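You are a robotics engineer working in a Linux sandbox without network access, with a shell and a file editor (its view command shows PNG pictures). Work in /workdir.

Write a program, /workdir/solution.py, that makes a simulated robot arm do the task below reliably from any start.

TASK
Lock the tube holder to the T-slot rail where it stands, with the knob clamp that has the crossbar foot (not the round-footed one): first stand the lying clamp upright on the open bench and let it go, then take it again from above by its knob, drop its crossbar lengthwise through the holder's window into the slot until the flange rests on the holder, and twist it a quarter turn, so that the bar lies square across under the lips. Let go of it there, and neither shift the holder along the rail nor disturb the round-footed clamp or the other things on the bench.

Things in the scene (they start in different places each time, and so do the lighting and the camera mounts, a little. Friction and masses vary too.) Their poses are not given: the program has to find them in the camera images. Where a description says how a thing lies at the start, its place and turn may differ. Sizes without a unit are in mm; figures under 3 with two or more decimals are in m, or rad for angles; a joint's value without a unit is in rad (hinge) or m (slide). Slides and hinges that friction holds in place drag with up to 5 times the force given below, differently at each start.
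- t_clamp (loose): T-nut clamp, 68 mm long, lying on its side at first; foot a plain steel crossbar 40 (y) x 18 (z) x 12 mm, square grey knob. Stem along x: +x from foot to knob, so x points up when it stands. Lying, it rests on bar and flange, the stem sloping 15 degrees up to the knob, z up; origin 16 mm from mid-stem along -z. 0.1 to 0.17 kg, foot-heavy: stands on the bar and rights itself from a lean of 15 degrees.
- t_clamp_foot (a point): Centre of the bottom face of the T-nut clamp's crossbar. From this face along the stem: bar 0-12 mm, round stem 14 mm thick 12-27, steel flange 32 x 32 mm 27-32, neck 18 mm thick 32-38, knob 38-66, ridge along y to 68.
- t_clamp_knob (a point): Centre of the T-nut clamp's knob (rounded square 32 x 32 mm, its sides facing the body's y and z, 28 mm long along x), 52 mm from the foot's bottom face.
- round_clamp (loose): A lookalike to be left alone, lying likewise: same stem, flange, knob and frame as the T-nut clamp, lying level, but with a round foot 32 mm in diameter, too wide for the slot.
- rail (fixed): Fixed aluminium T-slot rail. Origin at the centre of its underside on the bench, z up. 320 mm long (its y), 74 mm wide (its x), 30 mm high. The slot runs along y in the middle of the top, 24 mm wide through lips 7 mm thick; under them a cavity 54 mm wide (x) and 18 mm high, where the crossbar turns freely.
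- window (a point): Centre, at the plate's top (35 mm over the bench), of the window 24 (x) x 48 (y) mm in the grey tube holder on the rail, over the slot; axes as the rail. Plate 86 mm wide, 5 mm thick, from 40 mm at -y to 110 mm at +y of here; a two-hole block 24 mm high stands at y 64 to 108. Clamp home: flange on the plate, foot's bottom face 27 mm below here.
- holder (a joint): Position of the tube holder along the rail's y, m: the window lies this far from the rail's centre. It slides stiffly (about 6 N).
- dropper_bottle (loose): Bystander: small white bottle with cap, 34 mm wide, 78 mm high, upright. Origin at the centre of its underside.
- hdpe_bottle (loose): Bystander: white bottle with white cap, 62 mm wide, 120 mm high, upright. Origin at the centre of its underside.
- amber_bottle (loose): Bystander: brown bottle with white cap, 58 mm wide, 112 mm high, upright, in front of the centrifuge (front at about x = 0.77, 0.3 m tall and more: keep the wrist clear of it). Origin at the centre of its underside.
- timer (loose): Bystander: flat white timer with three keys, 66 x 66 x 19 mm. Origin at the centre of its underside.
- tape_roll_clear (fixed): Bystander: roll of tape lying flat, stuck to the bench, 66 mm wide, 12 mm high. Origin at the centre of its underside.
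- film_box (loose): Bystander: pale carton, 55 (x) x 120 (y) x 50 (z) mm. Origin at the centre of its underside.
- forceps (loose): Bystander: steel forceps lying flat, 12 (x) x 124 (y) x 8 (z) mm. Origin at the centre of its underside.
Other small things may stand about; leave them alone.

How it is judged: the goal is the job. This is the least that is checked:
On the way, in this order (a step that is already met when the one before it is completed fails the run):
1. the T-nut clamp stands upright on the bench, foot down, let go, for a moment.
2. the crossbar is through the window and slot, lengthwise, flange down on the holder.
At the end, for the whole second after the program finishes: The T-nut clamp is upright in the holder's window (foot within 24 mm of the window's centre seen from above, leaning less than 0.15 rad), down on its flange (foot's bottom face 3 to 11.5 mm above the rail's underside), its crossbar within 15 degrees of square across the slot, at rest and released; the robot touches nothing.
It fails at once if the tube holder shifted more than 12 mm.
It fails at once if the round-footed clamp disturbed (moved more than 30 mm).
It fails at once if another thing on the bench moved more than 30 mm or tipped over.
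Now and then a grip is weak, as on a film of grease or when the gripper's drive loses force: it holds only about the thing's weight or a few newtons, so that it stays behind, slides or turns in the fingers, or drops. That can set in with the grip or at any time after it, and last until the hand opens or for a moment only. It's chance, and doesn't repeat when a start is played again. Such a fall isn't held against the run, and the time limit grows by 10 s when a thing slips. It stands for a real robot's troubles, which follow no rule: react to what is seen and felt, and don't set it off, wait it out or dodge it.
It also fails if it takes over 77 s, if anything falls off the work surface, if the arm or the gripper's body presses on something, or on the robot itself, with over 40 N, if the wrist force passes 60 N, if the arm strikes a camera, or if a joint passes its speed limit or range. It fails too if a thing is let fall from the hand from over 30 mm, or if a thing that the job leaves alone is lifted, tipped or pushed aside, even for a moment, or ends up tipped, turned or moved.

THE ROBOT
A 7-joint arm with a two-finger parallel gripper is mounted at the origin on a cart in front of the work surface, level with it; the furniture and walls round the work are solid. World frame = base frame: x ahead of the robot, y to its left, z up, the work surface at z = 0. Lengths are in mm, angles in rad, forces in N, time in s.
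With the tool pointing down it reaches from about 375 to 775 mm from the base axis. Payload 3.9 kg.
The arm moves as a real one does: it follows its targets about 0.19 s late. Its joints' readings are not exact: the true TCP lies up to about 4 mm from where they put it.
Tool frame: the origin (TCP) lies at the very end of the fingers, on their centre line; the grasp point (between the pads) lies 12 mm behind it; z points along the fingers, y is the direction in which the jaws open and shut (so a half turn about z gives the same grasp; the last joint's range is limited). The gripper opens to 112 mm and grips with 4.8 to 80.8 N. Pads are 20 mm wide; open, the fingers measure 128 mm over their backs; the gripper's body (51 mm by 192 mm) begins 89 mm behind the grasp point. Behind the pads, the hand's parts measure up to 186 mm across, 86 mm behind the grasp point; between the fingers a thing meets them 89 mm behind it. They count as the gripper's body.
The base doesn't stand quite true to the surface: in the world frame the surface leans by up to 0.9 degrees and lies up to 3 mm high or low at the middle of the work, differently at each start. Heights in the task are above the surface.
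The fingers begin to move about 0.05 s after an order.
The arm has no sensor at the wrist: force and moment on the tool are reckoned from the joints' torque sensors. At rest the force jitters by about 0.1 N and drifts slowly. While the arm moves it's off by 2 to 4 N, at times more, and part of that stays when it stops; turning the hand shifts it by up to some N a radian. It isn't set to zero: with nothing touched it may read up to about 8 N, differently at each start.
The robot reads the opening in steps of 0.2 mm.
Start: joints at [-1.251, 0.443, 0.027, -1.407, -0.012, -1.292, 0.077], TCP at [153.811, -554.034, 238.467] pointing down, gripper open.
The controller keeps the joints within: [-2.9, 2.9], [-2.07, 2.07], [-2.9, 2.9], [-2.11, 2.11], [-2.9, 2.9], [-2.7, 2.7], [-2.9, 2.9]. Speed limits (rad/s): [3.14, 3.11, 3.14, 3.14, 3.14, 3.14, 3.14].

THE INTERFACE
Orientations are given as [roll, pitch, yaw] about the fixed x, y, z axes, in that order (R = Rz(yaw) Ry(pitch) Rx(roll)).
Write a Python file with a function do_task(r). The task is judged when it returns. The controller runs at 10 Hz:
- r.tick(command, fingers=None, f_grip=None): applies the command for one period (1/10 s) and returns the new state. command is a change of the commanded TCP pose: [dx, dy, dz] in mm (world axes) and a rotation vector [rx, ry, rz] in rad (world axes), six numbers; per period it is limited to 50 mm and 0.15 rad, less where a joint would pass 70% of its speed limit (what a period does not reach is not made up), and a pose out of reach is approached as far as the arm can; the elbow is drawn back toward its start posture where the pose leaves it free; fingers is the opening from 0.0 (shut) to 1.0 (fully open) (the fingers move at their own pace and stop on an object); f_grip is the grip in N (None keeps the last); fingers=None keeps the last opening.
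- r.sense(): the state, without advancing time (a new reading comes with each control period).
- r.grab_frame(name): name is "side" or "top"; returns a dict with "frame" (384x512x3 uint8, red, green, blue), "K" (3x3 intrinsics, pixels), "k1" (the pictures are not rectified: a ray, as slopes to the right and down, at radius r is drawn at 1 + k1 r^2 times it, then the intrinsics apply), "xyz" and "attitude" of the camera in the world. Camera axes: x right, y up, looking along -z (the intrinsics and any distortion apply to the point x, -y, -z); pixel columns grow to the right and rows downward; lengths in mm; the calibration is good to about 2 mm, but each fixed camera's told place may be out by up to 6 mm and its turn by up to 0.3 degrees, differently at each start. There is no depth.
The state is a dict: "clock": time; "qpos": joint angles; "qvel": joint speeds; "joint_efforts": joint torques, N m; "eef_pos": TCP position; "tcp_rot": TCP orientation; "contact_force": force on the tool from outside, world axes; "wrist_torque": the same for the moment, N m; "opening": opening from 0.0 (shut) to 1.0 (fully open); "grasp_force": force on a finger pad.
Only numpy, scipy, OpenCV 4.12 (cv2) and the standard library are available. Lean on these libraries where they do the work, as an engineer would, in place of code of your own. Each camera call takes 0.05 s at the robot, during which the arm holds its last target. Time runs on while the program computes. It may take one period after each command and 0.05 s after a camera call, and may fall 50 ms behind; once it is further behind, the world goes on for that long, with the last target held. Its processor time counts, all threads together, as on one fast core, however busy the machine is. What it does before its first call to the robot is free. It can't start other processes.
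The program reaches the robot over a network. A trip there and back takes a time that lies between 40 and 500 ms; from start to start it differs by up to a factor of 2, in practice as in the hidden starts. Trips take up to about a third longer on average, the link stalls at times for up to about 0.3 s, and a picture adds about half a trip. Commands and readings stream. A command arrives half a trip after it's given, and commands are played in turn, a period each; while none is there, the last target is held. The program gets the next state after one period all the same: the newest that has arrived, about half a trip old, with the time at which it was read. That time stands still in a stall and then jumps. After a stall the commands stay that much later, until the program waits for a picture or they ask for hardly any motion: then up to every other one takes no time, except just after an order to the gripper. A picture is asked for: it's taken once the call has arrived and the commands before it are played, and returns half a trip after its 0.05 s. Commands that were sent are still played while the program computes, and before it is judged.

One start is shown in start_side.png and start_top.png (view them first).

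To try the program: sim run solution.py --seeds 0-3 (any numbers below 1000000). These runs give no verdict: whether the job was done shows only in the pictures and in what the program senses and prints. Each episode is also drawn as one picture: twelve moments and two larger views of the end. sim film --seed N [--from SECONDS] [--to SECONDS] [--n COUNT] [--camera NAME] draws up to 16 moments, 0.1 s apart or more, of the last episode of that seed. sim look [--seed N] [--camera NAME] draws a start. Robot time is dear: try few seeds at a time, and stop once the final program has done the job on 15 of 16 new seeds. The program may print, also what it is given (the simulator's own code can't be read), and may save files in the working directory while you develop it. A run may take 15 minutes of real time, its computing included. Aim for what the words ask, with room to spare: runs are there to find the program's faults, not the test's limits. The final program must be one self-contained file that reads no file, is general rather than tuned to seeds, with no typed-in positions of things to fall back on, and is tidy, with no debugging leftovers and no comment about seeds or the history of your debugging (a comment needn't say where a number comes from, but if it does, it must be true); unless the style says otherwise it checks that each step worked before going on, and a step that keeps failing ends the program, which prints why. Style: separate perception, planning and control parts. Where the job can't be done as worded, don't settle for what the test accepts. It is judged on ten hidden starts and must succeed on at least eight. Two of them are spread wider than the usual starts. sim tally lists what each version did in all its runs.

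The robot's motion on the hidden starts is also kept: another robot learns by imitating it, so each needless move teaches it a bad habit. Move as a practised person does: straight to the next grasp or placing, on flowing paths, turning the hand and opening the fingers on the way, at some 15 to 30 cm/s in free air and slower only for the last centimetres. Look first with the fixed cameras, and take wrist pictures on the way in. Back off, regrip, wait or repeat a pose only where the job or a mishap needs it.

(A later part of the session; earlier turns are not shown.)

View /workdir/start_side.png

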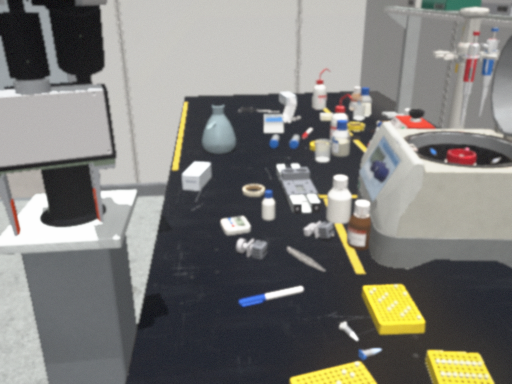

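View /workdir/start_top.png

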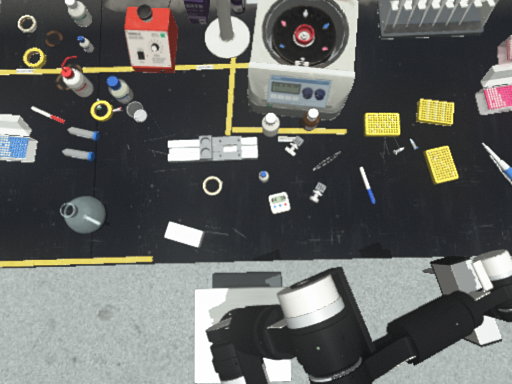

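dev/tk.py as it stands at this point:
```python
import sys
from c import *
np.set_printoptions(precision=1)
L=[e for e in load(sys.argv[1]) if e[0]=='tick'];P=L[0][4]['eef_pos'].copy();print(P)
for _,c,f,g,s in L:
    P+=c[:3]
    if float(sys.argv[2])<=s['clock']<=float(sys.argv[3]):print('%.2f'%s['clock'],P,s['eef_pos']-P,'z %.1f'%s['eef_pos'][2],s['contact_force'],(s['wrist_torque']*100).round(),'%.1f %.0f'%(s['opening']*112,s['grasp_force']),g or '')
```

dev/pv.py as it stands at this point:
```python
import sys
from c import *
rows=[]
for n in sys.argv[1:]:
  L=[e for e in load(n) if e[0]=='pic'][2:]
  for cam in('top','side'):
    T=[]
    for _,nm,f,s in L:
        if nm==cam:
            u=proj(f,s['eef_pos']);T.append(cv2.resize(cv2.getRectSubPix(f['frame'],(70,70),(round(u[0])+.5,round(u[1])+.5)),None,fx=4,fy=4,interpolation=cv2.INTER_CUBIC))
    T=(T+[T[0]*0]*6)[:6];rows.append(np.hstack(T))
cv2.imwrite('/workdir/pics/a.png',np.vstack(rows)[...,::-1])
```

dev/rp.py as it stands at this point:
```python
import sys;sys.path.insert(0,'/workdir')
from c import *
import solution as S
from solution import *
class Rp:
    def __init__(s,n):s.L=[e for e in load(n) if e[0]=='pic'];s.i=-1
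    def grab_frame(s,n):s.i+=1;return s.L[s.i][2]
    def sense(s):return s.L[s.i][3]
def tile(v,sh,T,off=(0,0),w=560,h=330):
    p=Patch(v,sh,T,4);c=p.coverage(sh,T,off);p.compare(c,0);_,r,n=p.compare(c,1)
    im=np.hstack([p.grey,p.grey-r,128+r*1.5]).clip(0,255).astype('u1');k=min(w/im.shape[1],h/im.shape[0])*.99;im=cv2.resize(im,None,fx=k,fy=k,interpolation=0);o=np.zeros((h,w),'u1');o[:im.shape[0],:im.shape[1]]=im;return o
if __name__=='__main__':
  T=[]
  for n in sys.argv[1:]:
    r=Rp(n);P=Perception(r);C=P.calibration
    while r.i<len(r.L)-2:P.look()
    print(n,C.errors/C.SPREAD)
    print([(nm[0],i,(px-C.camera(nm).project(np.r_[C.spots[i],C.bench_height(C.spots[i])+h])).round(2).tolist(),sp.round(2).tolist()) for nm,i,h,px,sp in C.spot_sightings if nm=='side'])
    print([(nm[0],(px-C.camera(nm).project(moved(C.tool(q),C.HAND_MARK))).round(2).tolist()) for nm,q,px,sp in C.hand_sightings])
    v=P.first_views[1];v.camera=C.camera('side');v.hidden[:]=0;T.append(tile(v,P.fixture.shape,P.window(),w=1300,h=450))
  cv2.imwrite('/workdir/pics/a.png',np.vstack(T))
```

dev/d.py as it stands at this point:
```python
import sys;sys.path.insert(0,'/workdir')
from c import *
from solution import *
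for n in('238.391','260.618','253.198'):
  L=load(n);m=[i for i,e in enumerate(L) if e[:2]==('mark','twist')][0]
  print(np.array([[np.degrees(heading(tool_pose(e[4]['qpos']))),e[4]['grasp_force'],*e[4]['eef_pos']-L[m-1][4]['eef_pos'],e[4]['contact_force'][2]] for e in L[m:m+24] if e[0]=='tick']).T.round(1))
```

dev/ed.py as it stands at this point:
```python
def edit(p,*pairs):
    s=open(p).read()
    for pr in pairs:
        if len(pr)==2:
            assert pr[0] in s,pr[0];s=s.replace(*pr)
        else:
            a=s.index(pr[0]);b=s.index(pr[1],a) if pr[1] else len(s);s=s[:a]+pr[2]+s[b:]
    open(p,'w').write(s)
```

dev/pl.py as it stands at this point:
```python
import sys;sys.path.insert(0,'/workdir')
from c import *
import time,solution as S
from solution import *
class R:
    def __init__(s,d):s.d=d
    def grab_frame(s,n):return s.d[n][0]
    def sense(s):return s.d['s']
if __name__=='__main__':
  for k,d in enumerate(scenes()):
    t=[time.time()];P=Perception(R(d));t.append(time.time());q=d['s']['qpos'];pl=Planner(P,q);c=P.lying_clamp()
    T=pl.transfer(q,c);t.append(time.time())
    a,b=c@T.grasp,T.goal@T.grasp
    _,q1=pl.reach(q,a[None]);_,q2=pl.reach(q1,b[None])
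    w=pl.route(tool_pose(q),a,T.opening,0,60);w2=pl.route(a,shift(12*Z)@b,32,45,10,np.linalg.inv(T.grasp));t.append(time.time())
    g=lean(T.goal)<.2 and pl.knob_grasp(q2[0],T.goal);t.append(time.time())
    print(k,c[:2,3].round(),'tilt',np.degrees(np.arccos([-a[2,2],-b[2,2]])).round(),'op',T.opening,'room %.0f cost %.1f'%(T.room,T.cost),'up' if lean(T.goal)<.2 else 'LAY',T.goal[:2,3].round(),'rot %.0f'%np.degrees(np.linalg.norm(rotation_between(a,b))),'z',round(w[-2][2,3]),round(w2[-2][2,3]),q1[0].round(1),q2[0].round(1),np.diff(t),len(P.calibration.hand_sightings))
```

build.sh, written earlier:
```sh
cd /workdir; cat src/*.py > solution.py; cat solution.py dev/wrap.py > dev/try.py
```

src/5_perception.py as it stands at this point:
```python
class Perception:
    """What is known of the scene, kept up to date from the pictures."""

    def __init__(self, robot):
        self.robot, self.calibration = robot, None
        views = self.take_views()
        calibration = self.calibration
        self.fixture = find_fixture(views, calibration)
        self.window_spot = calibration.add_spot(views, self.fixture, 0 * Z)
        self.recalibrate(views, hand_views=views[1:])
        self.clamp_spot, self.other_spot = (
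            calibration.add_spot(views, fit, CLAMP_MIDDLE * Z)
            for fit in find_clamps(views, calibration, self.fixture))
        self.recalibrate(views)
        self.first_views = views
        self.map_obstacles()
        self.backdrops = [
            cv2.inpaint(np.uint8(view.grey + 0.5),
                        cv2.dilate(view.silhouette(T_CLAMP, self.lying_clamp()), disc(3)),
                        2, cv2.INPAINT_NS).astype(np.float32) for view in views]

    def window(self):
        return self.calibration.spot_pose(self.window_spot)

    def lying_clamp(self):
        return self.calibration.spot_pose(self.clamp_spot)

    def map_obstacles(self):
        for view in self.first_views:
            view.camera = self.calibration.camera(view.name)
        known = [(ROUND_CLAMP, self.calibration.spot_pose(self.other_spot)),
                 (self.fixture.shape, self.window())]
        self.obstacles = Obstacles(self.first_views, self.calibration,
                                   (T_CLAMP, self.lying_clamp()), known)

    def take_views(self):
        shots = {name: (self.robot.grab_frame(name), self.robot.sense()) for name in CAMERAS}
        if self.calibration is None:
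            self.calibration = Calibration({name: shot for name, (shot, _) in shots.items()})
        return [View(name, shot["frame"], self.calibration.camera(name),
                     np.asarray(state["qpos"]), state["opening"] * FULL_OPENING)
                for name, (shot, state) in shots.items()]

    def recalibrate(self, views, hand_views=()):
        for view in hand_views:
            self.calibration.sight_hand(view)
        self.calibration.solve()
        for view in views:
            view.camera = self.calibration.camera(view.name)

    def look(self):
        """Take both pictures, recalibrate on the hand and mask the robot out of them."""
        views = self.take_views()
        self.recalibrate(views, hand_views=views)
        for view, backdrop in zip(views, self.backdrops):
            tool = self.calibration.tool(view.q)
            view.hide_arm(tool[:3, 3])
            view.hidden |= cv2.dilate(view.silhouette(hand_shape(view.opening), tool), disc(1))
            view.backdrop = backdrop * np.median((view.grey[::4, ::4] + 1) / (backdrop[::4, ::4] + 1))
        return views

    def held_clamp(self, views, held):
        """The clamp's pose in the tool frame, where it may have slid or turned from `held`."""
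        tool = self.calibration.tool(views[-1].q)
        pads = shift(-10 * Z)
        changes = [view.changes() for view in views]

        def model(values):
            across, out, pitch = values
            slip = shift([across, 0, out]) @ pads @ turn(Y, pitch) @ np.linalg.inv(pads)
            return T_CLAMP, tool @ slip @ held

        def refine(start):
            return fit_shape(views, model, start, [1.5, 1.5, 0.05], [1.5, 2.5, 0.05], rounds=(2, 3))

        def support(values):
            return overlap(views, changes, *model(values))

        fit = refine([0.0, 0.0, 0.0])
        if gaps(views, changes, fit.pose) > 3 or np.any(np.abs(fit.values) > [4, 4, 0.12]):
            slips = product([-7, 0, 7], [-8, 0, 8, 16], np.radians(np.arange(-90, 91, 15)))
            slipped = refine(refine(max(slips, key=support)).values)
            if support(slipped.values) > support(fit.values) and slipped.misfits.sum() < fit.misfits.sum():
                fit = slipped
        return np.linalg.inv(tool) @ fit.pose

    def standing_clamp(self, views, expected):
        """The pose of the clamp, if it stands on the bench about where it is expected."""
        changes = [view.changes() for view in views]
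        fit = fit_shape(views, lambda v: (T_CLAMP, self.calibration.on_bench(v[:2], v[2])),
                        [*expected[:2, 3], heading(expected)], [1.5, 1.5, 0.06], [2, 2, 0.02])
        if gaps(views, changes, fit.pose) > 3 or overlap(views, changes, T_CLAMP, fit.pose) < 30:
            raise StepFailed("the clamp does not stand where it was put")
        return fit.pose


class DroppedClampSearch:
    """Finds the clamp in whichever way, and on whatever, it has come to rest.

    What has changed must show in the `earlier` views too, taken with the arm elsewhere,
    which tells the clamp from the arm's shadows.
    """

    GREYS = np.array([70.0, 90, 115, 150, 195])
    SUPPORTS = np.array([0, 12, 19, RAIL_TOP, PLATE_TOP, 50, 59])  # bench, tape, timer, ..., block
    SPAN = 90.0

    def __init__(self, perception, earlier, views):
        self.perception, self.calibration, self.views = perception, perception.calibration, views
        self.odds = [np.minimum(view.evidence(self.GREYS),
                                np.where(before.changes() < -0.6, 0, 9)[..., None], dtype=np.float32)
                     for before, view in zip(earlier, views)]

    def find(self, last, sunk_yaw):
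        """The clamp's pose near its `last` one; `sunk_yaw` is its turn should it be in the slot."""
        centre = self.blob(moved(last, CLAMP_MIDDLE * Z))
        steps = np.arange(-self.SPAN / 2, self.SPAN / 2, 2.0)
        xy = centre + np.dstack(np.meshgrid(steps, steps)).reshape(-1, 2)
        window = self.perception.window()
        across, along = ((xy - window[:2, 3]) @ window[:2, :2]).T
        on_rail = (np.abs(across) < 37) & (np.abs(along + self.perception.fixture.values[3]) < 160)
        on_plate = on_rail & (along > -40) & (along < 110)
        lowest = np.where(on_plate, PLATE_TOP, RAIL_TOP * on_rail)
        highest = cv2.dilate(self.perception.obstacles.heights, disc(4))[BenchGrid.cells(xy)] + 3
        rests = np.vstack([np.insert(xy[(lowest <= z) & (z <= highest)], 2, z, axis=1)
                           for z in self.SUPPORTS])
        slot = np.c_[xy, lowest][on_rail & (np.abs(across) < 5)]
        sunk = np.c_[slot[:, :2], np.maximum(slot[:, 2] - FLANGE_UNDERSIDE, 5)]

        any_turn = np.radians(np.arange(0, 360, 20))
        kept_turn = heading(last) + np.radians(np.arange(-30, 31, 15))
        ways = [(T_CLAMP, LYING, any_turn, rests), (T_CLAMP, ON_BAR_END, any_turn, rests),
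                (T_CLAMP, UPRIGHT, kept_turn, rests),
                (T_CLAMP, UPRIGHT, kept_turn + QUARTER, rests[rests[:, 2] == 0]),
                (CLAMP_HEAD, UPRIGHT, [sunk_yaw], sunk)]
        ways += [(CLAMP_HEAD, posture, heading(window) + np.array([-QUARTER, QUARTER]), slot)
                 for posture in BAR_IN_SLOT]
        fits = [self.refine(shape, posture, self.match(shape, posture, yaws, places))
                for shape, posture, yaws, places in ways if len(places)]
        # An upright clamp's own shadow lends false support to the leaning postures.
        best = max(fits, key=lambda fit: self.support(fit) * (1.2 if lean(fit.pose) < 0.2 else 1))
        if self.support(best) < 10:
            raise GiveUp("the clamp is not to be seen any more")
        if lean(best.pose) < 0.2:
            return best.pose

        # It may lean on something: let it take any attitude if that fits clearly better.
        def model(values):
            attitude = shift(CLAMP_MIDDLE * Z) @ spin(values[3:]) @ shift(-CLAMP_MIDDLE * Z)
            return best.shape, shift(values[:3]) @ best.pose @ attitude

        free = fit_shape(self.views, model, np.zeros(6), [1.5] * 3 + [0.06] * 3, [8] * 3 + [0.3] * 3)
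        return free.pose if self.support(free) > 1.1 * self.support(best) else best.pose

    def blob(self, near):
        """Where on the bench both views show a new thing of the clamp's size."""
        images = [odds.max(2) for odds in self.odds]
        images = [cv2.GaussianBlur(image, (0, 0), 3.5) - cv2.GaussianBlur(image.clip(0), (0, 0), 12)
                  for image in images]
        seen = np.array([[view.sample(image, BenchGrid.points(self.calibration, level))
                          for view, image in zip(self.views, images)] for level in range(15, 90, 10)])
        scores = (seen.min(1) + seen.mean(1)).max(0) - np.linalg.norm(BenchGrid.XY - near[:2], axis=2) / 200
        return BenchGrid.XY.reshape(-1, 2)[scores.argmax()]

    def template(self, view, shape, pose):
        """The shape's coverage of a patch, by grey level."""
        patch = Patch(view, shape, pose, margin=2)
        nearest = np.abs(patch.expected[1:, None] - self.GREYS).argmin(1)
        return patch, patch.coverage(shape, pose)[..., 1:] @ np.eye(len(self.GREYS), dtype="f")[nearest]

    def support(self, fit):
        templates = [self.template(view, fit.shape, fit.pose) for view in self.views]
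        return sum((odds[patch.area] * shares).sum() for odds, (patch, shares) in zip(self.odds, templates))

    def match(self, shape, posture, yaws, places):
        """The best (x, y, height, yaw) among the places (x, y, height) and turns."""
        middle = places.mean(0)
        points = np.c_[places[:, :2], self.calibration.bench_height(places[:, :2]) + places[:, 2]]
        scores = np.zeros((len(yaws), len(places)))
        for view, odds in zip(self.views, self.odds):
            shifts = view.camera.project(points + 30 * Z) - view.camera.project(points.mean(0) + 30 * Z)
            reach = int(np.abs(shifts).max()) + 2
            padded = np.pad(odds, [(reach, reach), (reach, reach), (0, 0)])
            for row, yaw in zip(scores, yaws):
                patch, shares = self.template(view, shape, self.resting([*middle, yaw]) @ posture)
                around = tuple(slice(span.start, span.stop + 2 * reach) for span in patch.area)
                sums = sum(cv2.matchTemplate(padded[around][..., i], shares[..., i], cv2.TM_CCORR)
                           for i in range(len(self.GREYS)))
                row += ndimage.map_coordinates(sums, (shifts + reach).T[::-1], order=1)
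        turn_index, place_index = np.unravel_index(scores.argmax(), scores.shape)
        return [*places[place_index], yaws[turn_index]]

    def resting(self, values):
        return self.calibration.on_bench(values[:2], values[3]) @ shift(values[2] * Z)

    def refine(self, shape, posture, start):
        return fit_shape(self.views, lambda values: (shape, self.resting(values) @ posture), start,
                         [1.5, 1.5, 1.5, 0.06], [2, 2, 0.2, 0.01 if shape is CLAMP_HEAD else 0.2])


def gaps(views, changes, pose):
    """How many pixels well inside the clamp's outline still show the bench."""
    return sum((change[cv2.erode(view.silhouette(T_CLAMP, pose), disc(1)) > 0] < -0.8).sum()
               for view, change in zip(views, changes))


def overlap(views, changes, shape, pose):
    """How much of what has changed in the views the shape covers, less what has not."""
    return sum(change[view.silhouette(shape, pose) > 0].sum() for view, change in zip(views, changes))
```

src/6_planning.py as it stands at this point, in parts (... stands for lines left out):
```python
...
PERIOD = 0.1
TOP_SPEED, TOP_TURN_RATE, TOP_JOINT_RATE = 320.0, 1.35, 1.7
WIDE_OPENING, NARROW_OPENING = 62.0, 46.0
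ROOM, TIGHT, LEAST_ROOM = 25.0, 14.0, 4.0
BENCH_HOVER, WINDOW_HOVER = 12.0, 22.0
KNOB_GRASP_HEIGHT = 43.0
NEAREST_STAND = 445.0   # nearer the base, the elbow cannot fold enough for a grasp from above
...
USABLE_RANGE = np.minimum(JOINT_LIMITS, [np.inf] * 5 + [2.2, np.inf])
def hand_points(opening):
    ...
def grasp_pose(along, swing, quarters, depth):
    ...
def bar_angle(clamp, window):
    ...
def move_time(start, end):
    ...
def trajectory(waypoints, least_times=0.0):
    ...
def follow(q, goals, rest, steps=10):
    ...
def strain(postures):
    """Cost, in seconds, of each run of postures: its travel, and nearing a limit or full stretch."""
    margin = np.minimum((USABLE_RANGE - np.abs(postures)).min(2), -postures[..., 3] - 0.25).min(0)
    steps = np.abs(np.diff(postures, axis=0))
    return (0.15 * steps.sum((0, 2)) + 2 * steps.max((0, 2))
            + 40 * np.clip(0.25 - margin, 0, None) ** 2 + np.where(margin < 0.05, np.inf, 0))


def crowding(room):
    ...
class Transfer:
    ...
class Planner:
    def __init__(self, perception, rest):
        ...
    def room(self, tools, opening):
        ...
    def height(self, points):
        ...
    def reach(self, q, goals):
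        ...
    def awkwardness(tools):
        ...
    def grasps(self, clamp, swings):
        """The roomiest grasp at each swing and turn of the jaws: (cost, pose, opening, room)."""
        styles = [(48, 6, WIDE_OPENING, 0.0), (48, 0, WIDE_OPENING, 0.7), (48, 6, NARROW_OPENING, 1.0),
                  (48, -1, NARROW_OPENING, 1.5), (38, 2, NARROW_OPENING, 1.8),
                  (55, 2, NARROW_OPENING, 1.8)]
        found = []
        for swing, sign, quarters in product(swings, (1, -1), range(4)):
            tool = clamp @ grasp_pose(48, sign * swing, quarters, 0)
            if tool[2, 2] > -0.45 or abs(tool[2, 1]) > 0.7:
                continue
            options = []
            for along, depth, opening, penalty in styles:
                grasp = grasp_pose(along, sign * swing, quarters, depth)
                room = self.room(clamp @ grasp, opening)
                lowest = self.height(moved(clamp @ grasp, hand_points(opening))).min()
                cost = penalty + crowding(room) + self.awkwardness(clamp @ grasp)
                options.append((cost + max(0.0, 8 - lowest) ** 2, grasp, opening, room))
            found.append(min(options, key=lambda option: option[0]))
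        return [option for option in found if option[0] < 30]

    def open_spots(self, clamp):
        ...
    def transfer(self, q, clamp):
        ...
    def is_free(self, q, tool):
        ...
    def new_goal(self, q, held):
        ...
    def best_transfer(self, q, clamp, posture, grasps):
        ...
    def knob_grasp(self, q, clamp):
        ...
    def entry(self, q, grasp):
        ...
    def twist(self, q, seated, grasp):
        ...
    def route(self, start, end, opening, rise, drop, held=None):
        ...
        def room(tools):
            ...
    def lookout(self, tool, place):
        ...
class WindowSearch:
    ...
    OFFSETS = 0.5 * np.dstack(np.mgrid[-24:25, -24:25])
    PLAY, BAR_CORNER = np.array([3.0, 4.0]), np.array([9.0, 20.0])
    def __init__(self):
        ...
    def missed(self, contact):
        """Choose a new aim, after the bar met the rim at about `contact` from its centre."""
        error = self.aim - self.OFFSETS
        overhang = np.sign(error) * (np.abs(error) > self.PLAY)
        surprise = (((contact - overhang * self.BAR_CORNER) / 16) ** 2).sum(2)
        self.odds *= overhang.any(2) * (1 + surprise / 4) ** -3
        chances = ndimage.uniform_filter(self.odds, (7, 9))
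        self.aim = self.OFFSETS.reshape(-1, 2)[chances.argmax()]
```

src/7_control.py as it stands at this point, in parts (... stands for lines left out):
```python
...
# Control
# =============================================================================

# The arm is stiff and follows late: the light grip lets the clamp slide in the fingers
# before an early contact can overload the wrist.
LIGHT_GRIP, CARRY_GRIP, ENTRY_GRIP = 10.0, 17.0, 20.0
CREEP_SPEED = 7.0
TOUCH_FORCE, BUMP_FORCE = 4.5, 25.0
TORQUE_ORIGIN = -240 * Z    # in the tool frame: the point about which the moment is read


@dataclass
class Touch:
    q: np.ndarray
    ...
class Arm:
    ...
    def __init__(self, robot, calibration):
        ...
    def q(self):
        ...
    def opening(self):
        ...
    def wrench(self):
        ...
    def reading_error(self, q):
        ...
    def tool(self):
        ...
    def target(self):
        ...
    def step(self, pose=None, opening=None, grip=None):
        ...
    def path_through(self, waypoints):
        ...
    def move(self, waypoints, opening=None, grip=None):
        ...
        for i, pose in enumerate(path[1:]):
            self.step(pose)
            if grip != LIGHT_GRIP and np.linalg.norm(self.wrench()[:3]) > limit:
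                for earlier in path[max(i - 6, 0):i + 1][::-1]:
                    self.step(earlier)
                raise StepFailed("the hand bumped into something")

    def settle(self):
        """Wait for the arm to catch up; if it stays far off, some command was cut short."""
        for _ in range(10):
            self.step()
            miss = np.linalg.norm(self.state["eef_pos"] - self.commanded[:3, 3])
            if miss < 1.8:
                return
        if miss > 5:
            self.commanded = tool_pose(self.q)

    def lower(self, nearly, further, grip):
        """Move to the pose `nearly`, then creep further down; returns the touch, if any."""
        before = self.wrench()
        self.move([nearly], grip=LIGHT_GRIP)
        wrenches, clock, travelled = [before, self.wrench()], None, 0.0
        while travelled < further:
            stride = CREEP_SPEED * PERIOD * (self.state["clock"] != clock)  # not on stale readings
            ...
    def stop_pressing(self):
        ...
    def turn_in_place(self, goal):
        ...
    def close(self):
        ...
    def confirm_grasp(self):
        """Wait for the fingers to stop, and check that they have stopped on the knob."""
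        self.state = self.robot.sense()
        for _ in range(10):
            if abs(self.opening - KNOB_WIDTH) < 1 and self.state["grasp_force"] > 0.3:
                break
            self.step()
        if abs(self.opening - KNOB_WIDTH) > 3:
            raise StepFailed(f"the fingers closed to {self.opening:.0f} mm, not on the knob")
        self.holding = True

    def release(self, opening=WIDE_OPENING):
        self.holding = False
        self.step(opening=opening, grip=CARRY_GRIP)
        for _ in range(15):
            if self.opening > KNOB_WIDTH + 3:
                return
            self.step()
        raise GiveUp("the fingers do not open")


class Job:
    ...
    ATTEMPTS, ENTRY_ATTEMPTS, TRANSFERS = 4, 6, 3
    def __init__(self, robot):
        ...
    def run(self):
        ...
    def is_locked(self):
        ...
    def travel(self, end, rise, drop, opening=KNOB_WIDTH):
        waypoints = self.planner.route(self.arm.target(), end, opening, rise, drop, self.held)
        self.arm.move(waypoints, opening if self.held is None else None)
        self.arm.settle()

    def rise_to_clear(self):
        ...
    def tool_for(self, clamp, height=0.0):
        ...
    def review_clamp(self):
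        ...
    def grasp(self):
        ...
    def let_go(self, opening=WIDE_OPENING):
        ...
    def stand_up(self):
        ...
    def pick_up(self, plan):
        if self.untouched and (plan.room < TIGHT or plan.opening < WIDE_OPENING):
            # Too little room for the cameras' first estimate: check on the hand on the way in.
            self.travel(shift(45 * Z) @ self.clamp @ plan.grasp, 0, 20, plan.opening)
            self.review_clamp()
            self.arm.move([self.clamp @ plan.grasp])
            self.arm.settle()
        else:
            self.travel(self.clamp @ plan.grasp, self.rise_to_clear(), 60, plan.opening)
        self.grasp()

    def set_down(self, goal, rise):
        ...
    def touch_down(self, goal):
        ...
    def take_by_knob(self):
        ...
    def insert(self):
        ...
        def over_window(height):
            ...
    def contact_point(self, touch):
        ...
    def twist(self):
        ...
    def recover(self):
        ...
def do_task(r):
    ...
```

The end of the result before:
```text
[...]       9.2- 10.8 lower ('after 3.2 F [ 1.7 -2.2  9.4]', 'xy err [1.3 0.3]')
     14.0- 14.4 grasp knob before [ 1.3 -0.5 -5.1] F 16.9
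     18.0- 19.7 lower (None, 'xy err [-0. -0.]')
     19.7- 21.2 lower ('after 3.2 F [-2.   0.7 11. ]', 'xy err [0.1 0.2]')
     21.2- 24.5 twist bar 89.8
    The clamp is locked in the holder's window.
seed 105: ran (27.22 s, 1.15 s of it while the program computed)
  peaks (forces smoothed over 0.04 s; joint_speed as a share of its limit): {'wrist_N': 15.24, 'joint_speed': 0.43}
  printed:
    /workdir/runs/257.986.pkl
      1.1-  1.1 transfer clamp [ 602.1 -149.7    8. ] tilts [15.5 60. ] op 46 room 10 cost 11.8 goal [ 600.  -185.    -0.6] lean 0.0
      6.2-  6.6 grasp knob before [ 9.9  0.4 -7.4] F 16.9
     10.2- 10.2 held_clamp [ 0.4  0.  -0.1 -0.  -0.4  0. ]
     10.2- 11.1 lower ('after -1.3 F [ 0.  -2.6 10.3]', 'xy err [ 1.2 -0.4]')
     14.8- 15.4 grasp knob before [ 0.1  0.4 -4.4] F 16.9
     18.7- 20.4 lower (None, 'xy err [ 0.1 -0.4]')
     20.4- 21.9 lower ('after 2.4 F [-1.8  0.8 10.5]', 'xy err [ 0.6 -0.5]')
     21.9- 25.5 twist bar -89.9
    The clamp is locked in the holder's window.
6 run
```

```bash
cd /workdir; python3 dev/tk.py 238.244 8.3 10.2; python3 dev/tk.py 246.425 4.4 6.6;  python3 dev/tk.py 267.149 9.6 10.5; python3 dev/pv.py 238.244 257.986 246.425; cat > dev/d.py <<'E'
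from rp import *
r=Rp('238.244');P=Perception(r)
for i in range(3):V=P.look()
ch=[v.changes() for v in V];c=P.calibration.on_bench(np.array([464.8,-214.2]),heading(P.calibration.tool(V[0].q)))
print(gaps(V,ch,c),overlap(V,ch,T_CLAMP,c))
E
python3 dev/d.py
```

View /workdir/pics/a.png

```text
[ 153.8 -553.7  237.8]
8.34 [ 464.2 -217.6   40.8] [ 0.2 -0.6  5.1] z 46.0 [ 1.4 -1.2  0.5] [50. -8. 41.] 32.0 10 
8.44 [ 464.  -217.4   37.7] [-0.6 -0.8  7.5] z 45.2 [ 0.8 -1.8  1.4] [33. 10. 41.] 32.0 10 
8.54 [ 463.9 -217.4   36.4] [-1.3 -0.8  6.7] z 43.2 [ 0.2 -1.5  4.3] [ 2. 41. 42.] 32.0 10 
8.64 [ 463.9 -217.4   35.7] [-1.  -0.9  4.9] z 40.6 [-1.4 -1.2  3.4] [14. 48. 14.] 32.0 10 10.0
8.74 [ 463.9 -217.4   35. ] [-0.7 -0.8  3.6] z 38.7 [-1.1 -0.7  4. ] [17. 54. 10.] 32.0 10 
8.85 [ 463.9 -217.4   34.3] [-0.5 -0.7  2.9] z 37.2 [-0.2  0.3  3.7] [30. 41. -3.] 32.0 10 
8.94 [ 463.9 -217.4   33.6] [-0.3 -0.6  2.7] z 36.3 [-0.4 -1.2  4.1] [ 9. 50. 26.] 32.0 10 
9.01 [ 463.9 -217.4   32.9] [-0.2 -0.5  2.7] z 35.7 [-0.6 -1.3  4.8] [ 0. 67. 25.] 32.0 10 
9.14 [ 463.9 -217.4   32.2] [-0.  -0.4  2.4] z 34.6 [-0.7 -0.5  4.9] [ 9. 71.  9.] 32.0 10 
9.24 [ 463.9 -217.4   31.5] [ 0.  -0.3  2.3] z 33.9 [ 0.2 -0.7  4.7] [ 9. 57. 23.] 32.0 10 
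9.34 [ 463.9 -217.4   30.8] [ 0.  -0.3  2.3] z 33.2 [-0.6  0.   4.1] [23. 51.  2.] 32.0 10 
9.45 [ 463.9 -217.4   30.1] [ 0.  -0.3  2.3] z 32.4 [-1.1  0.4  3.7] [ 31.  51. -12.] 32.0 10 
9.54 [ 463.9 -217.4   29.4] [ 0.  -0.3  2.3] z 31.8 [-0.9  0.8  3.1] [ 41.  35. -17.] 32.0 10 
9.64 [ 463.9 -217.4   28.7] [ 0.1 -0.3  2.3] z 31.1 [-1.2  1.   3.3] [ 42.  42. -22.] 32.0 10 
9.74 [ 463.9 -217.4   28. ] [ 0.1 -0.4  2.3] z 30.4 [-1.1  0.5  4.4] [ 24.  64. -12.] 32.0 10 
9.84 [ 463.9 -217.4   27.3] [ 0.  -0.4  2.4] z 29.7 [-1.4 -0.1  4.3] [20. 63. -5.] 32.0 10 
9.94 [ 463.9 -217.4   26.6] [ 0.1 -0.4  2.4] z 29.0 [-1.6 -0.3  3.8] [21. 59. -2.] 32.0 10 
10.04 [ 463.9 -217.4   26.6] [ 0.1 -0.4  1.7] z 28.3 [-1.4 -0.5  4.8] [10. 65.  6.] 32.0 17 17.0
10.14 [ 463.9 -217.4   26.6] [ 0.2 -0.3  0.9] z 27.5 [-1.2 -1.   3.1] [20. 52.  8.] 38.6 0 
[ 153.9 -554.   238.1]
4.47 [ 516.2 -151.3   13.4] [ 0.4 -0.5  1. ] z 14.4 [ 1.  -1.4  3. ] [14. 22.  6.] 62.0 0 17.0
4.91 [ 516.2 -151.3   13.4] [-0.7  0.1  0.2] z 13.6 [ 1.  -1.9  3.8] [ 9.  6. 12.] 33.2 16 
5.01 [ 516.2 -151.3   13.4] [-0.8  0.1  0.1] z 13.5 [ 1.  -1.9  4.6] [ 8.  1. 14.] 33.2 16 
5.11 [ 516.2 -151.3   13.4] [-1.   0.2  0.1] z 13.5 [ 1.5 -2.   5.8] [  8. -12.  16.] 33.2 16 
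5.21 [ 516.2 -151.3   13.4] [-1.2  0.2  0. ] z 13.4 [ 2.  -1.8  7. ] [  8. -10.  12.] 33.2 16 
5.31 [ 516.2 -151.3   13.4] [-1.1  0.2  0. ] z 13.4 [-0.3 -1.   8. ] [28. 42. 12.] 33.2 16 
5.41 [ 516.2 -151.3   13.4] [-1.   0.2 -0. ] z 13.4 [-0.8 -0.9  8.7] [34. 57.  8.] 33.2 16 
5.50 [ 516.2 -151.3   13.4] [-1.   0.2 -0.1] z 13.4 [-0.9 -0.7  8.9] [36. 62.  8.] 33.2 16 
5.61 [ 516.2 -151.3   13.4] [-1.   0.2 -0.1] z 13.4 [-1.  -0.9  8.7] [34. 61. 10.] 33.2 16 
5.70 [ 516.2 -151.3   13.4] [-0.9  0.2 -0.1] z 13.4 [-0.7 -0.8  8.9] [33. 58.  9.] 33.2 16 
5.81 [ 516.2 -151.3   13.4] [-0.9  0.1 -0.1] z 13.4 [-1.  -0.8  8.8] [35. 63.  9.] 33.2 16 
5.90 [ 516.2 -151.3   16. ] [-0.9  0.2 -2.6] z 13.4 [-0.7 -0.6  8.8] [31. 57.  7.] 33.2 16 
6.01 [ 516.2 -151.3   22.7] [-0.6 -0.  -9.1] z 13.6 [-0.3 -1.3  4.3] [11. 41.  6.] 33.2 16 
6.11 [ 516.2 -151.3   31.7] [ -0.4   0.2 -17.5] z 14.2 [ 0.9 -1.   1.5] [14. 20.  4.] 33.2 16 
6.21 [ 514.5 -152.7   41.6] [ -0.5   2.1 -24.7] z 16.9 [ 0.6 -0.2 -0.6] [ 9. 15. -2.] 33.2 16 
6.31 [ 511.  -155.8   50.6] [  3.5   6.2 -25.2] z 25.4 [ 0.6  0.2 -0.1] [13. 10.  2.] 33.2 16 
6.41 [ 505.8 -160.3   57.1] [  8.1   9.2 -20.7] z 36.4 [ 1.4 -0.8  0.7] [10. 11.  4.] 33.2 16 
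6.51 [ 499.1 -166.1   59.5] [ 12.   11.8 -13.3] z 46.3 [ 0.6 -0.6  1.5] [10. 17.  5.] 33.2 16 
[ 153.9 -554.   238.1]
9.62 [646.8  65.   53.9] [-0.  -0.2  1.8] z 55.8 [ 1.6 -1.5 -1.4] [95. 40.  0.] 32.2 10 10.0
9.72 [646.8  65.6  50.8] [-0.1 -0.9  4.6] z 55.5 [ 1.7 -1.3 -0.6] [92. 40.  2.] 32.2 10 
9.82 [646.8  66.1  47.8] [ 0.2 -1.3  6. ] z 53.9 [ 1.9 -0.8 -0.1] [91. 38.  4.] 32.2 10 
9.92 [646.8  66.3  46.7] [ 0.5 -1.4  4.6] z 51.3 [ 1.5  0.1 -0.8] [91. 39.  5.] 32.2 10 
10.03 [646.8  66.3  46. ] [-0.  -1.3  1.7] z 47.6 [ 0.8  0.1 -1.4] [93. 39.  3.] 32.2 10 10.0
10.12 [646.8  66.3  45.3] [-0.2 -1.9  1.2] z 46.5 [1.  1.4 4.4] [ 7.  6. 11.] 32.0 10 
10.22 [646.8  66.3  46.9] [ 0.1 -1.9 -0.7] z 46.2 [1.1 0.7 5.5] [-19.  -1.   7.] 32.0 10 
10.32 [646.8  66.3  46.6] [ 0.1 -1.9 -0.4] z 46.2 [0.8 0.4 4.6] [-12.   4.   6.] 32.0 10 
10.43 [646.8  66.3  46.6] [-0.  -1.7 -0.4] z 46.1 [ 1.6 -1.   1.8] [43. 13.  9.] 32.0 1 17.0
6 524.03143
```

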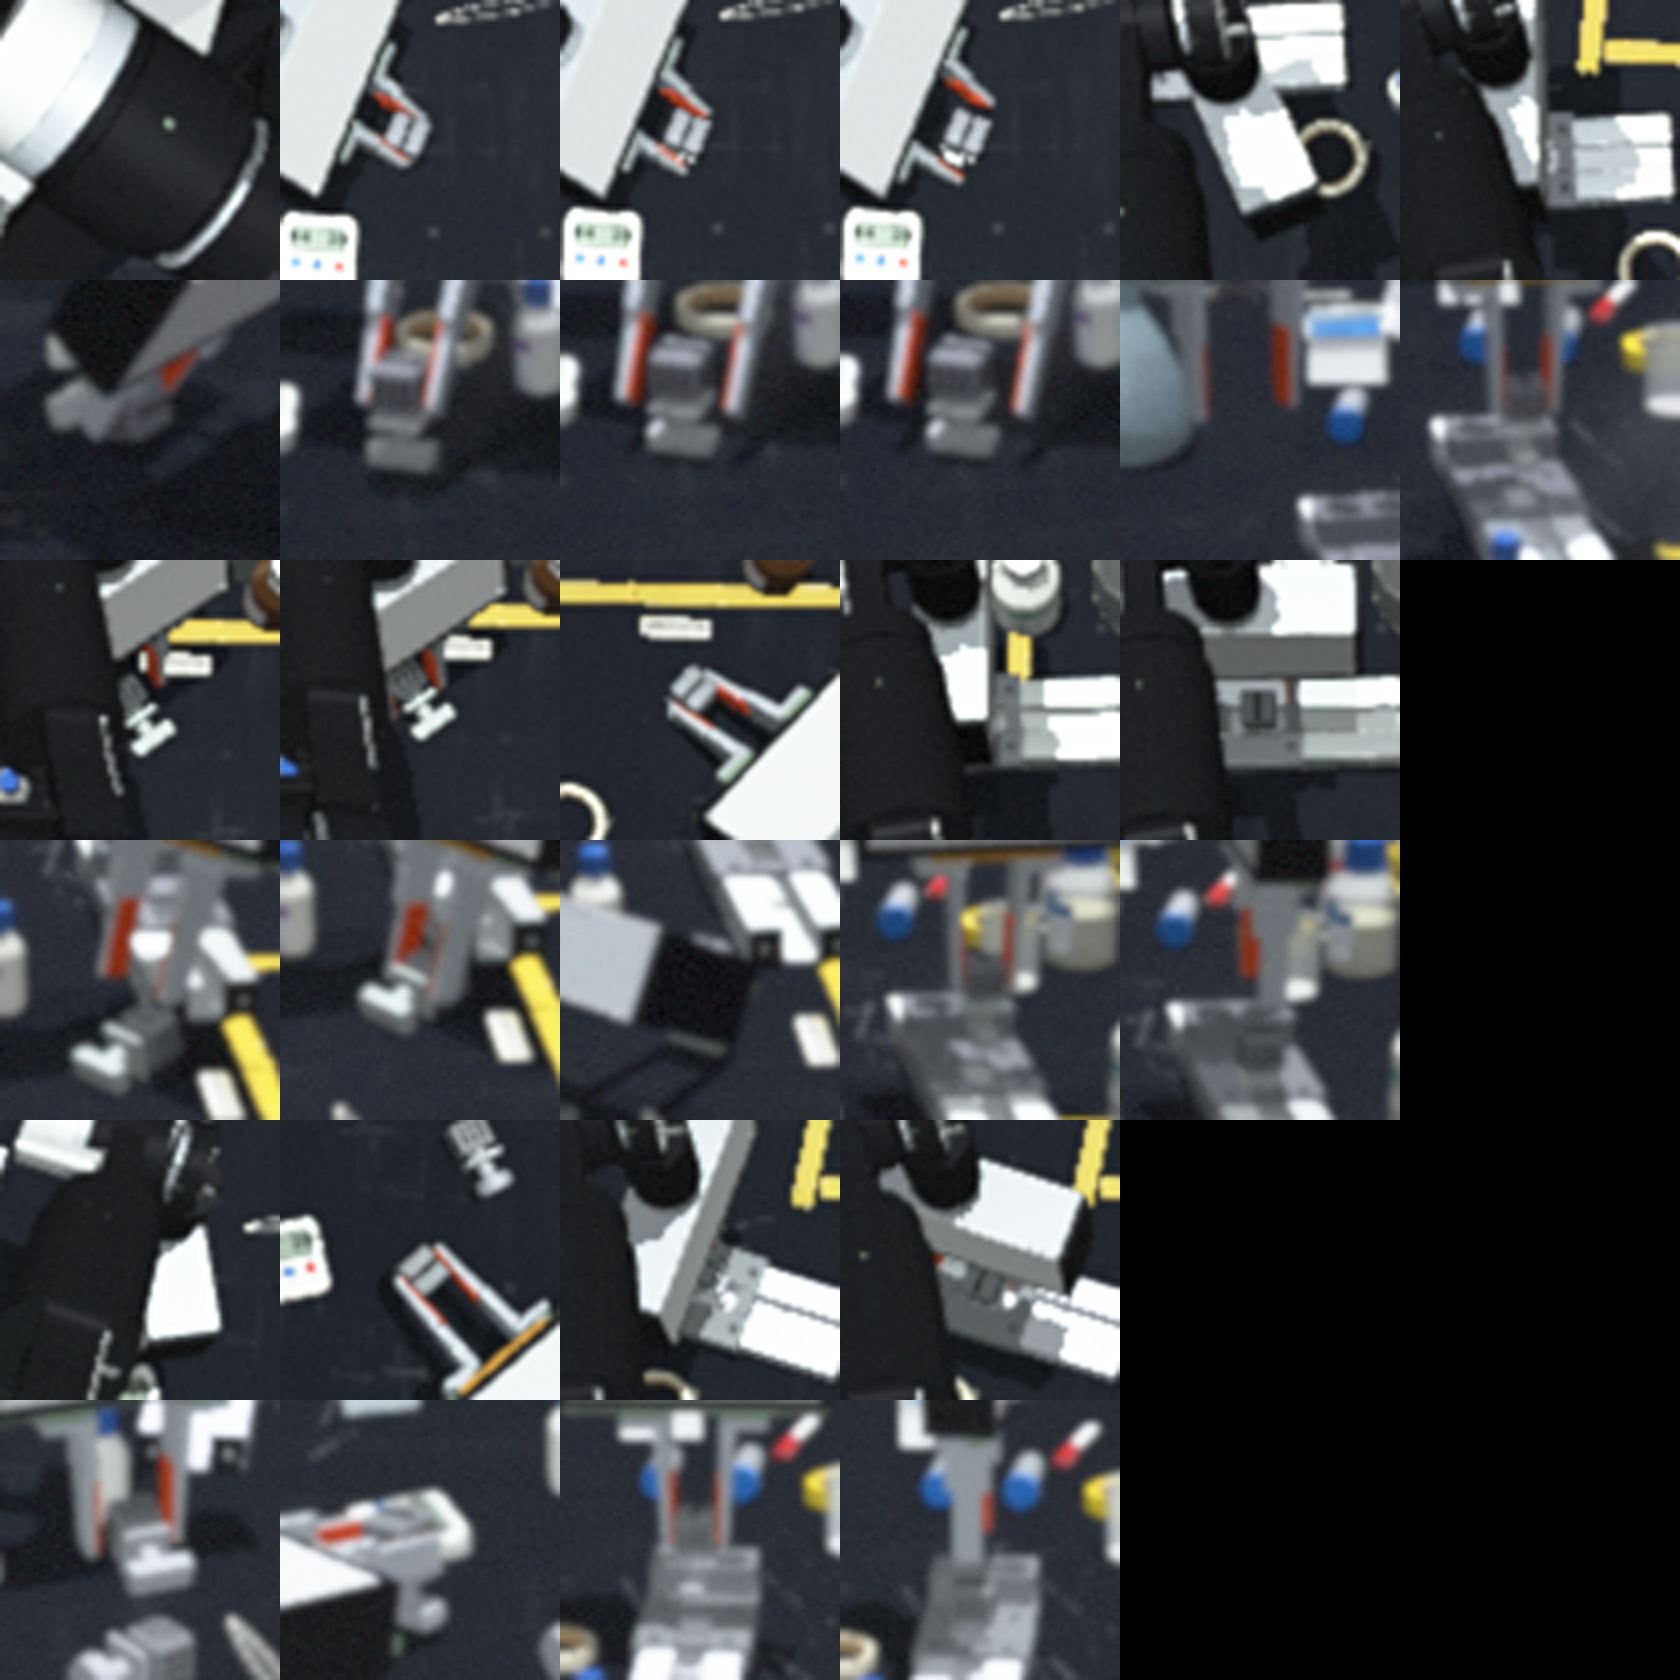

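```bash
cd /workdir; python3 - <<'E'
import sys;sys.path.insert(0,'dev')
from ed import edit
edit('src/5_perception.py',
("def gaps","def overlap",'''def empty_share(views, changes, pose):
    """Share of the pixels well inside the clamp's outline that still show the bench."""
    inside = np.concatenate([change[cv2.erode(view.silhouette(T_CLAMP, pose), disc(1)) > view.hidden]
                             for view, change in zip(views, changes)])
    return (inside < -0.8).sum() / max(len(inside), 1)


'''),
("gaps(views, changes, fit.pose) > 3 or np.any","empty_share(views, changes, fit.pose) > 0.01 or np.any"),
("gaps(views, changes, fit.pose) > 3 or overlap","empty_share(views, changes, fit.pose) > 0.15 or overlap"))
edit('src/6_planning.py',
("(48, 6, WIDE_OPENING, 0.0), (48, 0, WIDE_OPENING, 0.7), (48, 6, NARROW_OPENING, 1.0)","(48, 4, WIDE_OPENING, 0.0), (48, 0, WIDE_OPENING, 0.7), (48, 4, NARROW_OPENING, 1.5)"),
("(48, -1, NARROW_OPENING, 1.5), (38, 2, NARROW_OPENING, 1.8)","(48, -1, NARROW_OPENING, 2.0), (38, 2, NARROW_OPENING, 2.3)"),("(55, 2, NARROW_OPENING, 1.8)","(55, 2, NARROW_OPENING, 2.3)"),
("40 * np.clip(0.25 - margin, 0, None) ** 2 + np.where(margin < 0.05","60 * np.clip(0.25 - margin, 0, None) ** 2 + np.where(margin < 0.015"),
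("self.odds *= overhang.any(2) *","self.odds *= np.where(overhang.any(2), 1, 0.01) *"))
edit('src/7_control.py',
("TOUCH_FORCE, BUMP_FORCE = 4.5","TOUCH_FORCE, BUMP_FORCE = 5.5"),
("        for _ in range(10):\n            if abs(self.opening","    def release",'''        for _ in range(10):
            on_knob = abs(self.opening - KNOB_WIDTH) < 3
            if self.opening < KNOB_WIDTH - 6 or (on_knob and self.state["grasp_force"] > 0.3):
                break
            self.step()
        if not on_knob:
            raise StepFailed(f"the fingers closed to {self.opening:.0f} mm, not on the knob")
        self.holding = True

'''),
("    def settle","    def lower",'''    def settle(self):
        """Wait for the arm to catch up. If it stays off, a command was cut short: returns False."""
        for _ in range(15):
            self.step()
            read = tool_pose(self.q)
            if (np.linalg.norm((read - self.commanded)[:3, 3]) < 2
                    and np.linalg.norm(rotation_between(read, self.commanded)) < 0.03):
                return True
        self.commanded = read
        return False

'''),
("None)\n        self.arm.settle()\n",'''None)
        if not self.arm.settle():
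            self.arm.move([end])
            if not self.arm.settle():
                raise StepFailed("the hand does not reach its goal")
'''))
E
sh dev/build.sh
cat > dev/st.py <<'E'
from pl import *
from multiprocessing import Pool
import traceback
def run(k):
    rng=np.random.default_rng(k);d=scenes()[k];P=Perception(R(d));q0=d['s']['qpos'];pl=Planner(P,q0);out=[]
    for it in range(14):
        while 1:
            c=P.calibration.on_bench(rng.uniform([350,-400],[700,0]),rng.uniform(0,6.3))@LYING
            if P.obstacles.distance(moved(c,T_CLAMP.corners)*[1,1,0]).min()>20 and np.linalg.norm(c[:2,3])<760:break
        c0=c;st=dict(q=q0,T=tool_pose(q0),m=9,t=0,v=0,z=0,room=99,jm=None)
        def go(end,op,rise,drop,held=None):
            w=pl.route(st['T'],end,op,rise,drop,held);tr=trajectory([st['T'],*w]);st['t']+=len(tr)/10;st['z']=max(st['z'],w[-2][2,3])
            for p in tr:
                q=follow(st['q'],p[None],q0*.6+st['q']*.4,1)[-1,0];st['v']=max(st['v'],np.abs(q-st['q']).max()*10);st['q']=q;m=USABLE_RANGE-abs(q)
                if m.min()<st['m']:st['m']=m.min();st['jm']=int(m.argmin())+1
            st['room']=min(st['room'],pl.room(tr,op).min());st['T']=end
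        try:
            n=0;tl=[]
            while lean(c)>.2 and n<3:
                T=pl.transfer(st['q'],c);go(c@T.grasp,T.opening,30*(n>0),60);go(shift(12*Z)@T.goal@T.grasp,32,45,10,np.linalg.inv(T.grasp));c=T.goal;n+=1;tl.append(round(np.degrees(np.arccos(-st['T'][2,2]))))
                if not pl.is_free(st['q'],T.goal@T.grasp):tl.append('notfree')
            g=pl.knob_grasp(st['q'],c);go(c@g,62,25,40);e=pl.entry(st['q'],g)[1];go(P.window()@shift(22*Z)@turn(Z,e)@g,32,45,0,np.linalg.inv(g))
            out.append((n,st['m'],st['v'],st['t'],st['z'],st['room']))
            if n>1 or st['m']<.03 or st['v']>2.1 or st['room']<8 or st['z']>190 or 'notfree' in tl:print(k,moved(c0,36*Z)[:2].round(),c0[:2,2],tl,np.array(out[-1]),st['jm'])
        except GiveUp as e:print(k,moved(c0,36*Z)[:2].round(),c0[:2,2],'GIVEUP',n,e)
    return out
with Pool(4) as p:o=np.array(sum(p.map(run,range(len(scenes()))),[]))
print(len(o),np.percentile(o,[0,10,50,90,100],axis=0))
E
export OPENBLAS_NUM_THREADS=1; python3 dev/st.py
```

```text
6 [ 393. -325.] [-0.97  0.01] [70] [  1.     0.17   2.2    9.9  100.    22.82] 7
7 [ 362. -194.] [-0.95  0.19] [29, 69] [  2.     0.03   1.19  12.4  130.    25.  ] 4
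7 [ 500. -191.] [ 0.68 -0.69] [49] [  1.     0.21   2.43   9.8  175.    18.85] 4
8 [ 562. -141.] [ 0.83 -0.5 ] [60] [  1.     0.2    2.63  10.4  205.    20.  ] 4
8 [368. -17.] [-0.17 -0.95] GIVEUP 0 no grasp on the clamp is within reach and clear of the other things
8 [517. -13.] [-0.05 -0.97] [20] [ 1.    0.28  2.13  9.6  87.47 15.  ] 4
8 [ 529. -197.] [ 0.71 -0.66] [50] [  1.     0.26   2.33   9.9  190.    25.48] 4
8 [ 370. -393.] [ 0.52 -0.81] [50] [  1.     0.15   2.34   8.9  115.    40.  ] 4
9 [ 622. -114.] [ 0.84 -0.48] [70] [  1.     0.25   2.26  10.1  100.    24.14] 7
9 [651. -33.] [0.96 0.16] [70] [ 1.    0.29  2.13 11.   88.64 20.  ] 4
9 [624.  -5.] [ 0.97 -0.07] [60] [  1.     0.38   2.3   10.1  115.    20.  ] 7
9 [659. -35.] [-0.24 -0.94] [60] [  1.     0.45   2.16  10.   100.    18.03] 4
9 [394. -15.] [0.65 0.72] [20] [  1.     0.25   1.3    9.1  100.     5.  ] 4
9 [606. -65.] [-0.37  0.89] [30, 50] [  2.     0.23   1.62  13.6  130.    14.  ] 6
9 [ 554. -176.] [-0.96 -0.11] [15, 60] [ 2.    0.26  1.42 12.5  89.55 15.81] 6
9 [ 362. -321.] [-0.89 -0.38] [60] [  1.     0.15   1.74   9.7  205.    20.52] 4
9 [ 371. -274.] [0.23 0.94] [30, 50] [  2.     0.07   1.84  12.9  145.    21.  ] 4
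9 [ 579. -236.] [ 0.92 -0.31] [70] [ 1.    0.2   2.72  9.8  88.76 16.75] 4
9 [676. -46.] [-0.21  0.94] GIVEUP 0 no grasp on the clamp is within reach and clear of the other things
2 [461. -31.] [-0.95  0.17] [29, 69] [ 2.    0.19  1.36 12.6  88.54 25.5 ] 4
2 [485. -11.] [-0.81 -0.54] [44, 76] [ 2.    0.15  1.34 12.8  88.54 24.41] 4
2 [ 410. -328.] [-0.76 -0.6 ] [29] [  1.     0.32   2.26   9.4  175.    14.  ] 4
3 [ 568. -157.] [ 0.95 -0.16] [60] [ 1.    0.23  2.4   9.9  87.37 21.21] 4
3 [ 584. -238.] [-0.1   0.96] [60, 60, 60] [ 3.    0.32  0.77 14.8  78.19  0.  ] 6
3 [ 618. -202.] [ 0.22 -0.94] GIVEUP 2 the arm cannot take the clamp to the window and twist it
3 [ 584. -154.] [ 0.23 -0.94] GIVEUP 1 the arm cannot take the clamp to the window and twist it
12 [681. -31.] [ 0.72 -0.65] [15, 50] [  2.     0.09   1.87  14.5  130.    20.98] 7
12 [372. -25.] [-0.57 -0.79] GIVEUP 0 no grasp on the clamp is within reach and clear of the other things
12 [357. -22.] [0.64 0.73] GIVEUP 0 no grasp on the clamp is within reach and clear of the other things
12 [379. -51.] [-0.31 -0.92] GIVEUP 0 no grasp on the clamp is within reach and clear of the other things
12 [362. -26.] [0.81 0.52] [40] [  1.     0.13   1.41  10.1  100.     5.  ] 4
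12 [393. -31.] [-0.32 -0.92] GIVEUP 0 no grasp on the clamp is within reach and clear of the other things
12 [ 548. -252.] [0.66 0.71] [70] [  1.     0.31   1.6    9.9  205.    18.67] 4
12 [ 564. -209.] [-0.97  0.06] [14, 60] [  2.     0.15   1.4   12.1  100.     5.  ] 6
13 [ 543. -181.] [0.92 0.31] [77] [  1.     0.23   2.52  10.5  190.    25.98] 4
13 [ 546. -224.] [0.97 0.01] [60] [  1.     0.27   2.23  10.4  190.    30.  ] 4
0 [ 650. -387.] [-0.11 -0.96] [70] [  1.     0.31   2.11  10.6  175.     5.  ] 4
0 [ 455. -231.] [0.95 0.17] [50] [  1.     0.23   2.36  10.1  190.    21.  ] 4
0 [ 565. -247.] [ 0.97 -0.  ] [60] [  1.     0.25   2.26  10.7  190.    21.97] 4
0 [420. -23.] [-0.64  0.72] [30, 40] [  2.     0.25   1.34  13.3  100.    18.59] 4
0 [ 499. -152.] [ 0.97 -0.01] GIVEUP 3 the arm cannot take the clamp to the window and twist it
0 [ 676. -354.] [-0.11 -0.96] GIVEUP 0 there is no free path for the hand
0 [675. -13.] [0.96 0.09] [29, 29, 60] [  3.     0.2    2.17  18.4  115.    14.  ] 7
0 [652.  -8.] [ 0.94 -0.24] [14, 50] [  2.     0.2    1.97  12.9  115.    22.82] 4
1 [ 447. -336.] [ 0.95 -0.17] [40] [  1.     0.18   2.18   9.1  100.    21.97] 4
1 [ 364. -189.] [-0.94  0.24] [30, 83] [  2.     0.26   1.15  13.3  130.    20.98] 4
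1 [ 417. -368.] [ 0.61 -0.76] [40] [  1.     0.08   2.42   8.9  100.    40.  ] 7
1 [ 446. -397.] [-0.58 -0.78] [40] [  1.     0.12   2.18   8.9  100.    20.98] 4
1 [602. -66.] [-0.2   0.95] [15, 50] [  2.     0.2    1.54  12.7  100.     5.  ] 4
1 [ 376. -297.] [ 0.09 -0.97] [40] [  1.     0.18   2.43   9.6  130.    35.31] 4
14 [ 655. -337.] [0.95 0.18] [70] [  1.     0.23   2.18  10.9  160.    21.97] 4
14 [ 448. -138.] [-0.37 -0.9 ] [30] [  1.     0.28   2.45   9.   115.    20.98] 7
14 [ 664. -342.] [ 0.77 -0.59] [44, 60] [  2.     0.16   1.6   13.9  160.    20.  ] 7
14 [ 667. -336.] [0.87 0.43] [70] [  1.     0.24   2.19  11.3  160.    15.  ] 4
15 [ 556. -300.] [ 0.31 -0.92] [50] [  1.     0.27   2.24   8.9  100.    14.  ] 4
15 [ 436. -257.] [0.45 0.86] [77] [  1.     0.22   1.32  10.   205.    31.76] 4
15 [ 420. -297.] [-0.72  0.65] [77] [  1.     0.23   1.32  10.3  205.    26.97] 4
15 [ 421. -296.] [-0.34  0.91] [77] [  1.     0.25   1.32  10.1  205.    40.  ] 4
15 [ 442. -334.] [-0.84 -0.48] [30] [ 1.    0.3   2.23  8.7  90.98 35.  ] 4
15 [ 532. -265.] [ 0.97 -0.02] [60] [ 1.    0.31  2.12  9.6  90.93 40.  ] 4
4 [ 554. -293.] [ 0.88 -0.4 ] [59] [  1.     0.31   2.79   9.4  160.    36.21] 4
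4 [365. -34.] [-0.94 -0.24] [44, 69] [  2.     0.16   1.1   13.9  175.     5.  ] 4
4 [ 525. -161.] [ 0.89 -0.37] [49] [  1.     0.34   2.52   9.4  160.    26.91] 4
5 [ 632. -273.] [0.57 0.78] [29, 60] [ 2.    0.24  2.32 13.4  89.26 16.55] 4
5 [ 594. -221.] [ 0.31 -0.92] [60] [ 1.   -0.01  2.16  9.5  89.22 14.  ] 7
5 [ 646. -253.] [ 0.93 -0.28] [70] [ 1.    0.18  2.34 10.6  89.31 14.14] 4
5 [ 572. -249.] [ 0.3  -0.92] [60] [ 1.    0.05  2.15  9.6  89.25 20.  ] 7
5 [ 483. -115.] [-0.73 -0.64] GIVEUP 1 the arm cannot take the clamp to the window and twist it
10 [ 677. -342.] [-0.01 -0.97] GIVEUP 0 no grasp on the clamp is within reach and clear of the other things
10 [ 431. -222.] [0.6  0.76] [30] [  1.     0.31   1.37   9.8  205.    22.53] 4
10 [ 359. -362.] [-0.96  0.15] GIVEUP 1 the arm cannot take the clamp to the window and twist it
11 [ 604. -203.] [ 0.59 -0.76] [70] [  1.     0.11   2.57   9.8  100.    17.98] 4
16 [352. -22.] [-0.74  0.62] [45, 78] [  2.     0.24   1.37  14.4  160.    22.82] 4
16 [375.  -4.] [-0.08 -0.97] [20] [  1.     0.1    1.3   10.3  160.     7.07] 4
16 [ 419. -216.] [-0.72 -0.65] [20] [  1.     0.15   2.47   9.   145.    25.  ] 4
16 [ 530. -269.] [ 0.97 -0.  ] [78] [  1.     0.22   2.5    9.8  160.    15.98] 4
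17 [ 500. -156.] [-0.07 -0.97] [29] [  1.     0.3    1.31   9.4  220.    20.52] 4
17 [ 355. -299.] [-0.76 -0.6 ] [20] [  1.     0.24   2.15   9.   100.    25.  ] 4
17 [ 512. -173.] [-0.93  0.28] [30, 30, 70] [  3.     0.17   1.26  16.7  190.    10.98] 4
17 [ 542. -198.] [0.96 0.13] [60] [  1.     0.25   2.22  10.2  190.    10.  ] 4
239 [[  1.    -0.01   0.77   8.4   78.19   0.  ]
 [  1.     0.12   1.05   9.    87.52  14.  ]
 [  1.     0.24   1.68   9.9  130.    23.42]
 [  1.     0.35   2.23  11.04 190.    38.97]
 [  3.     0.55   2.79  18.4  220.    40.  ]]
```

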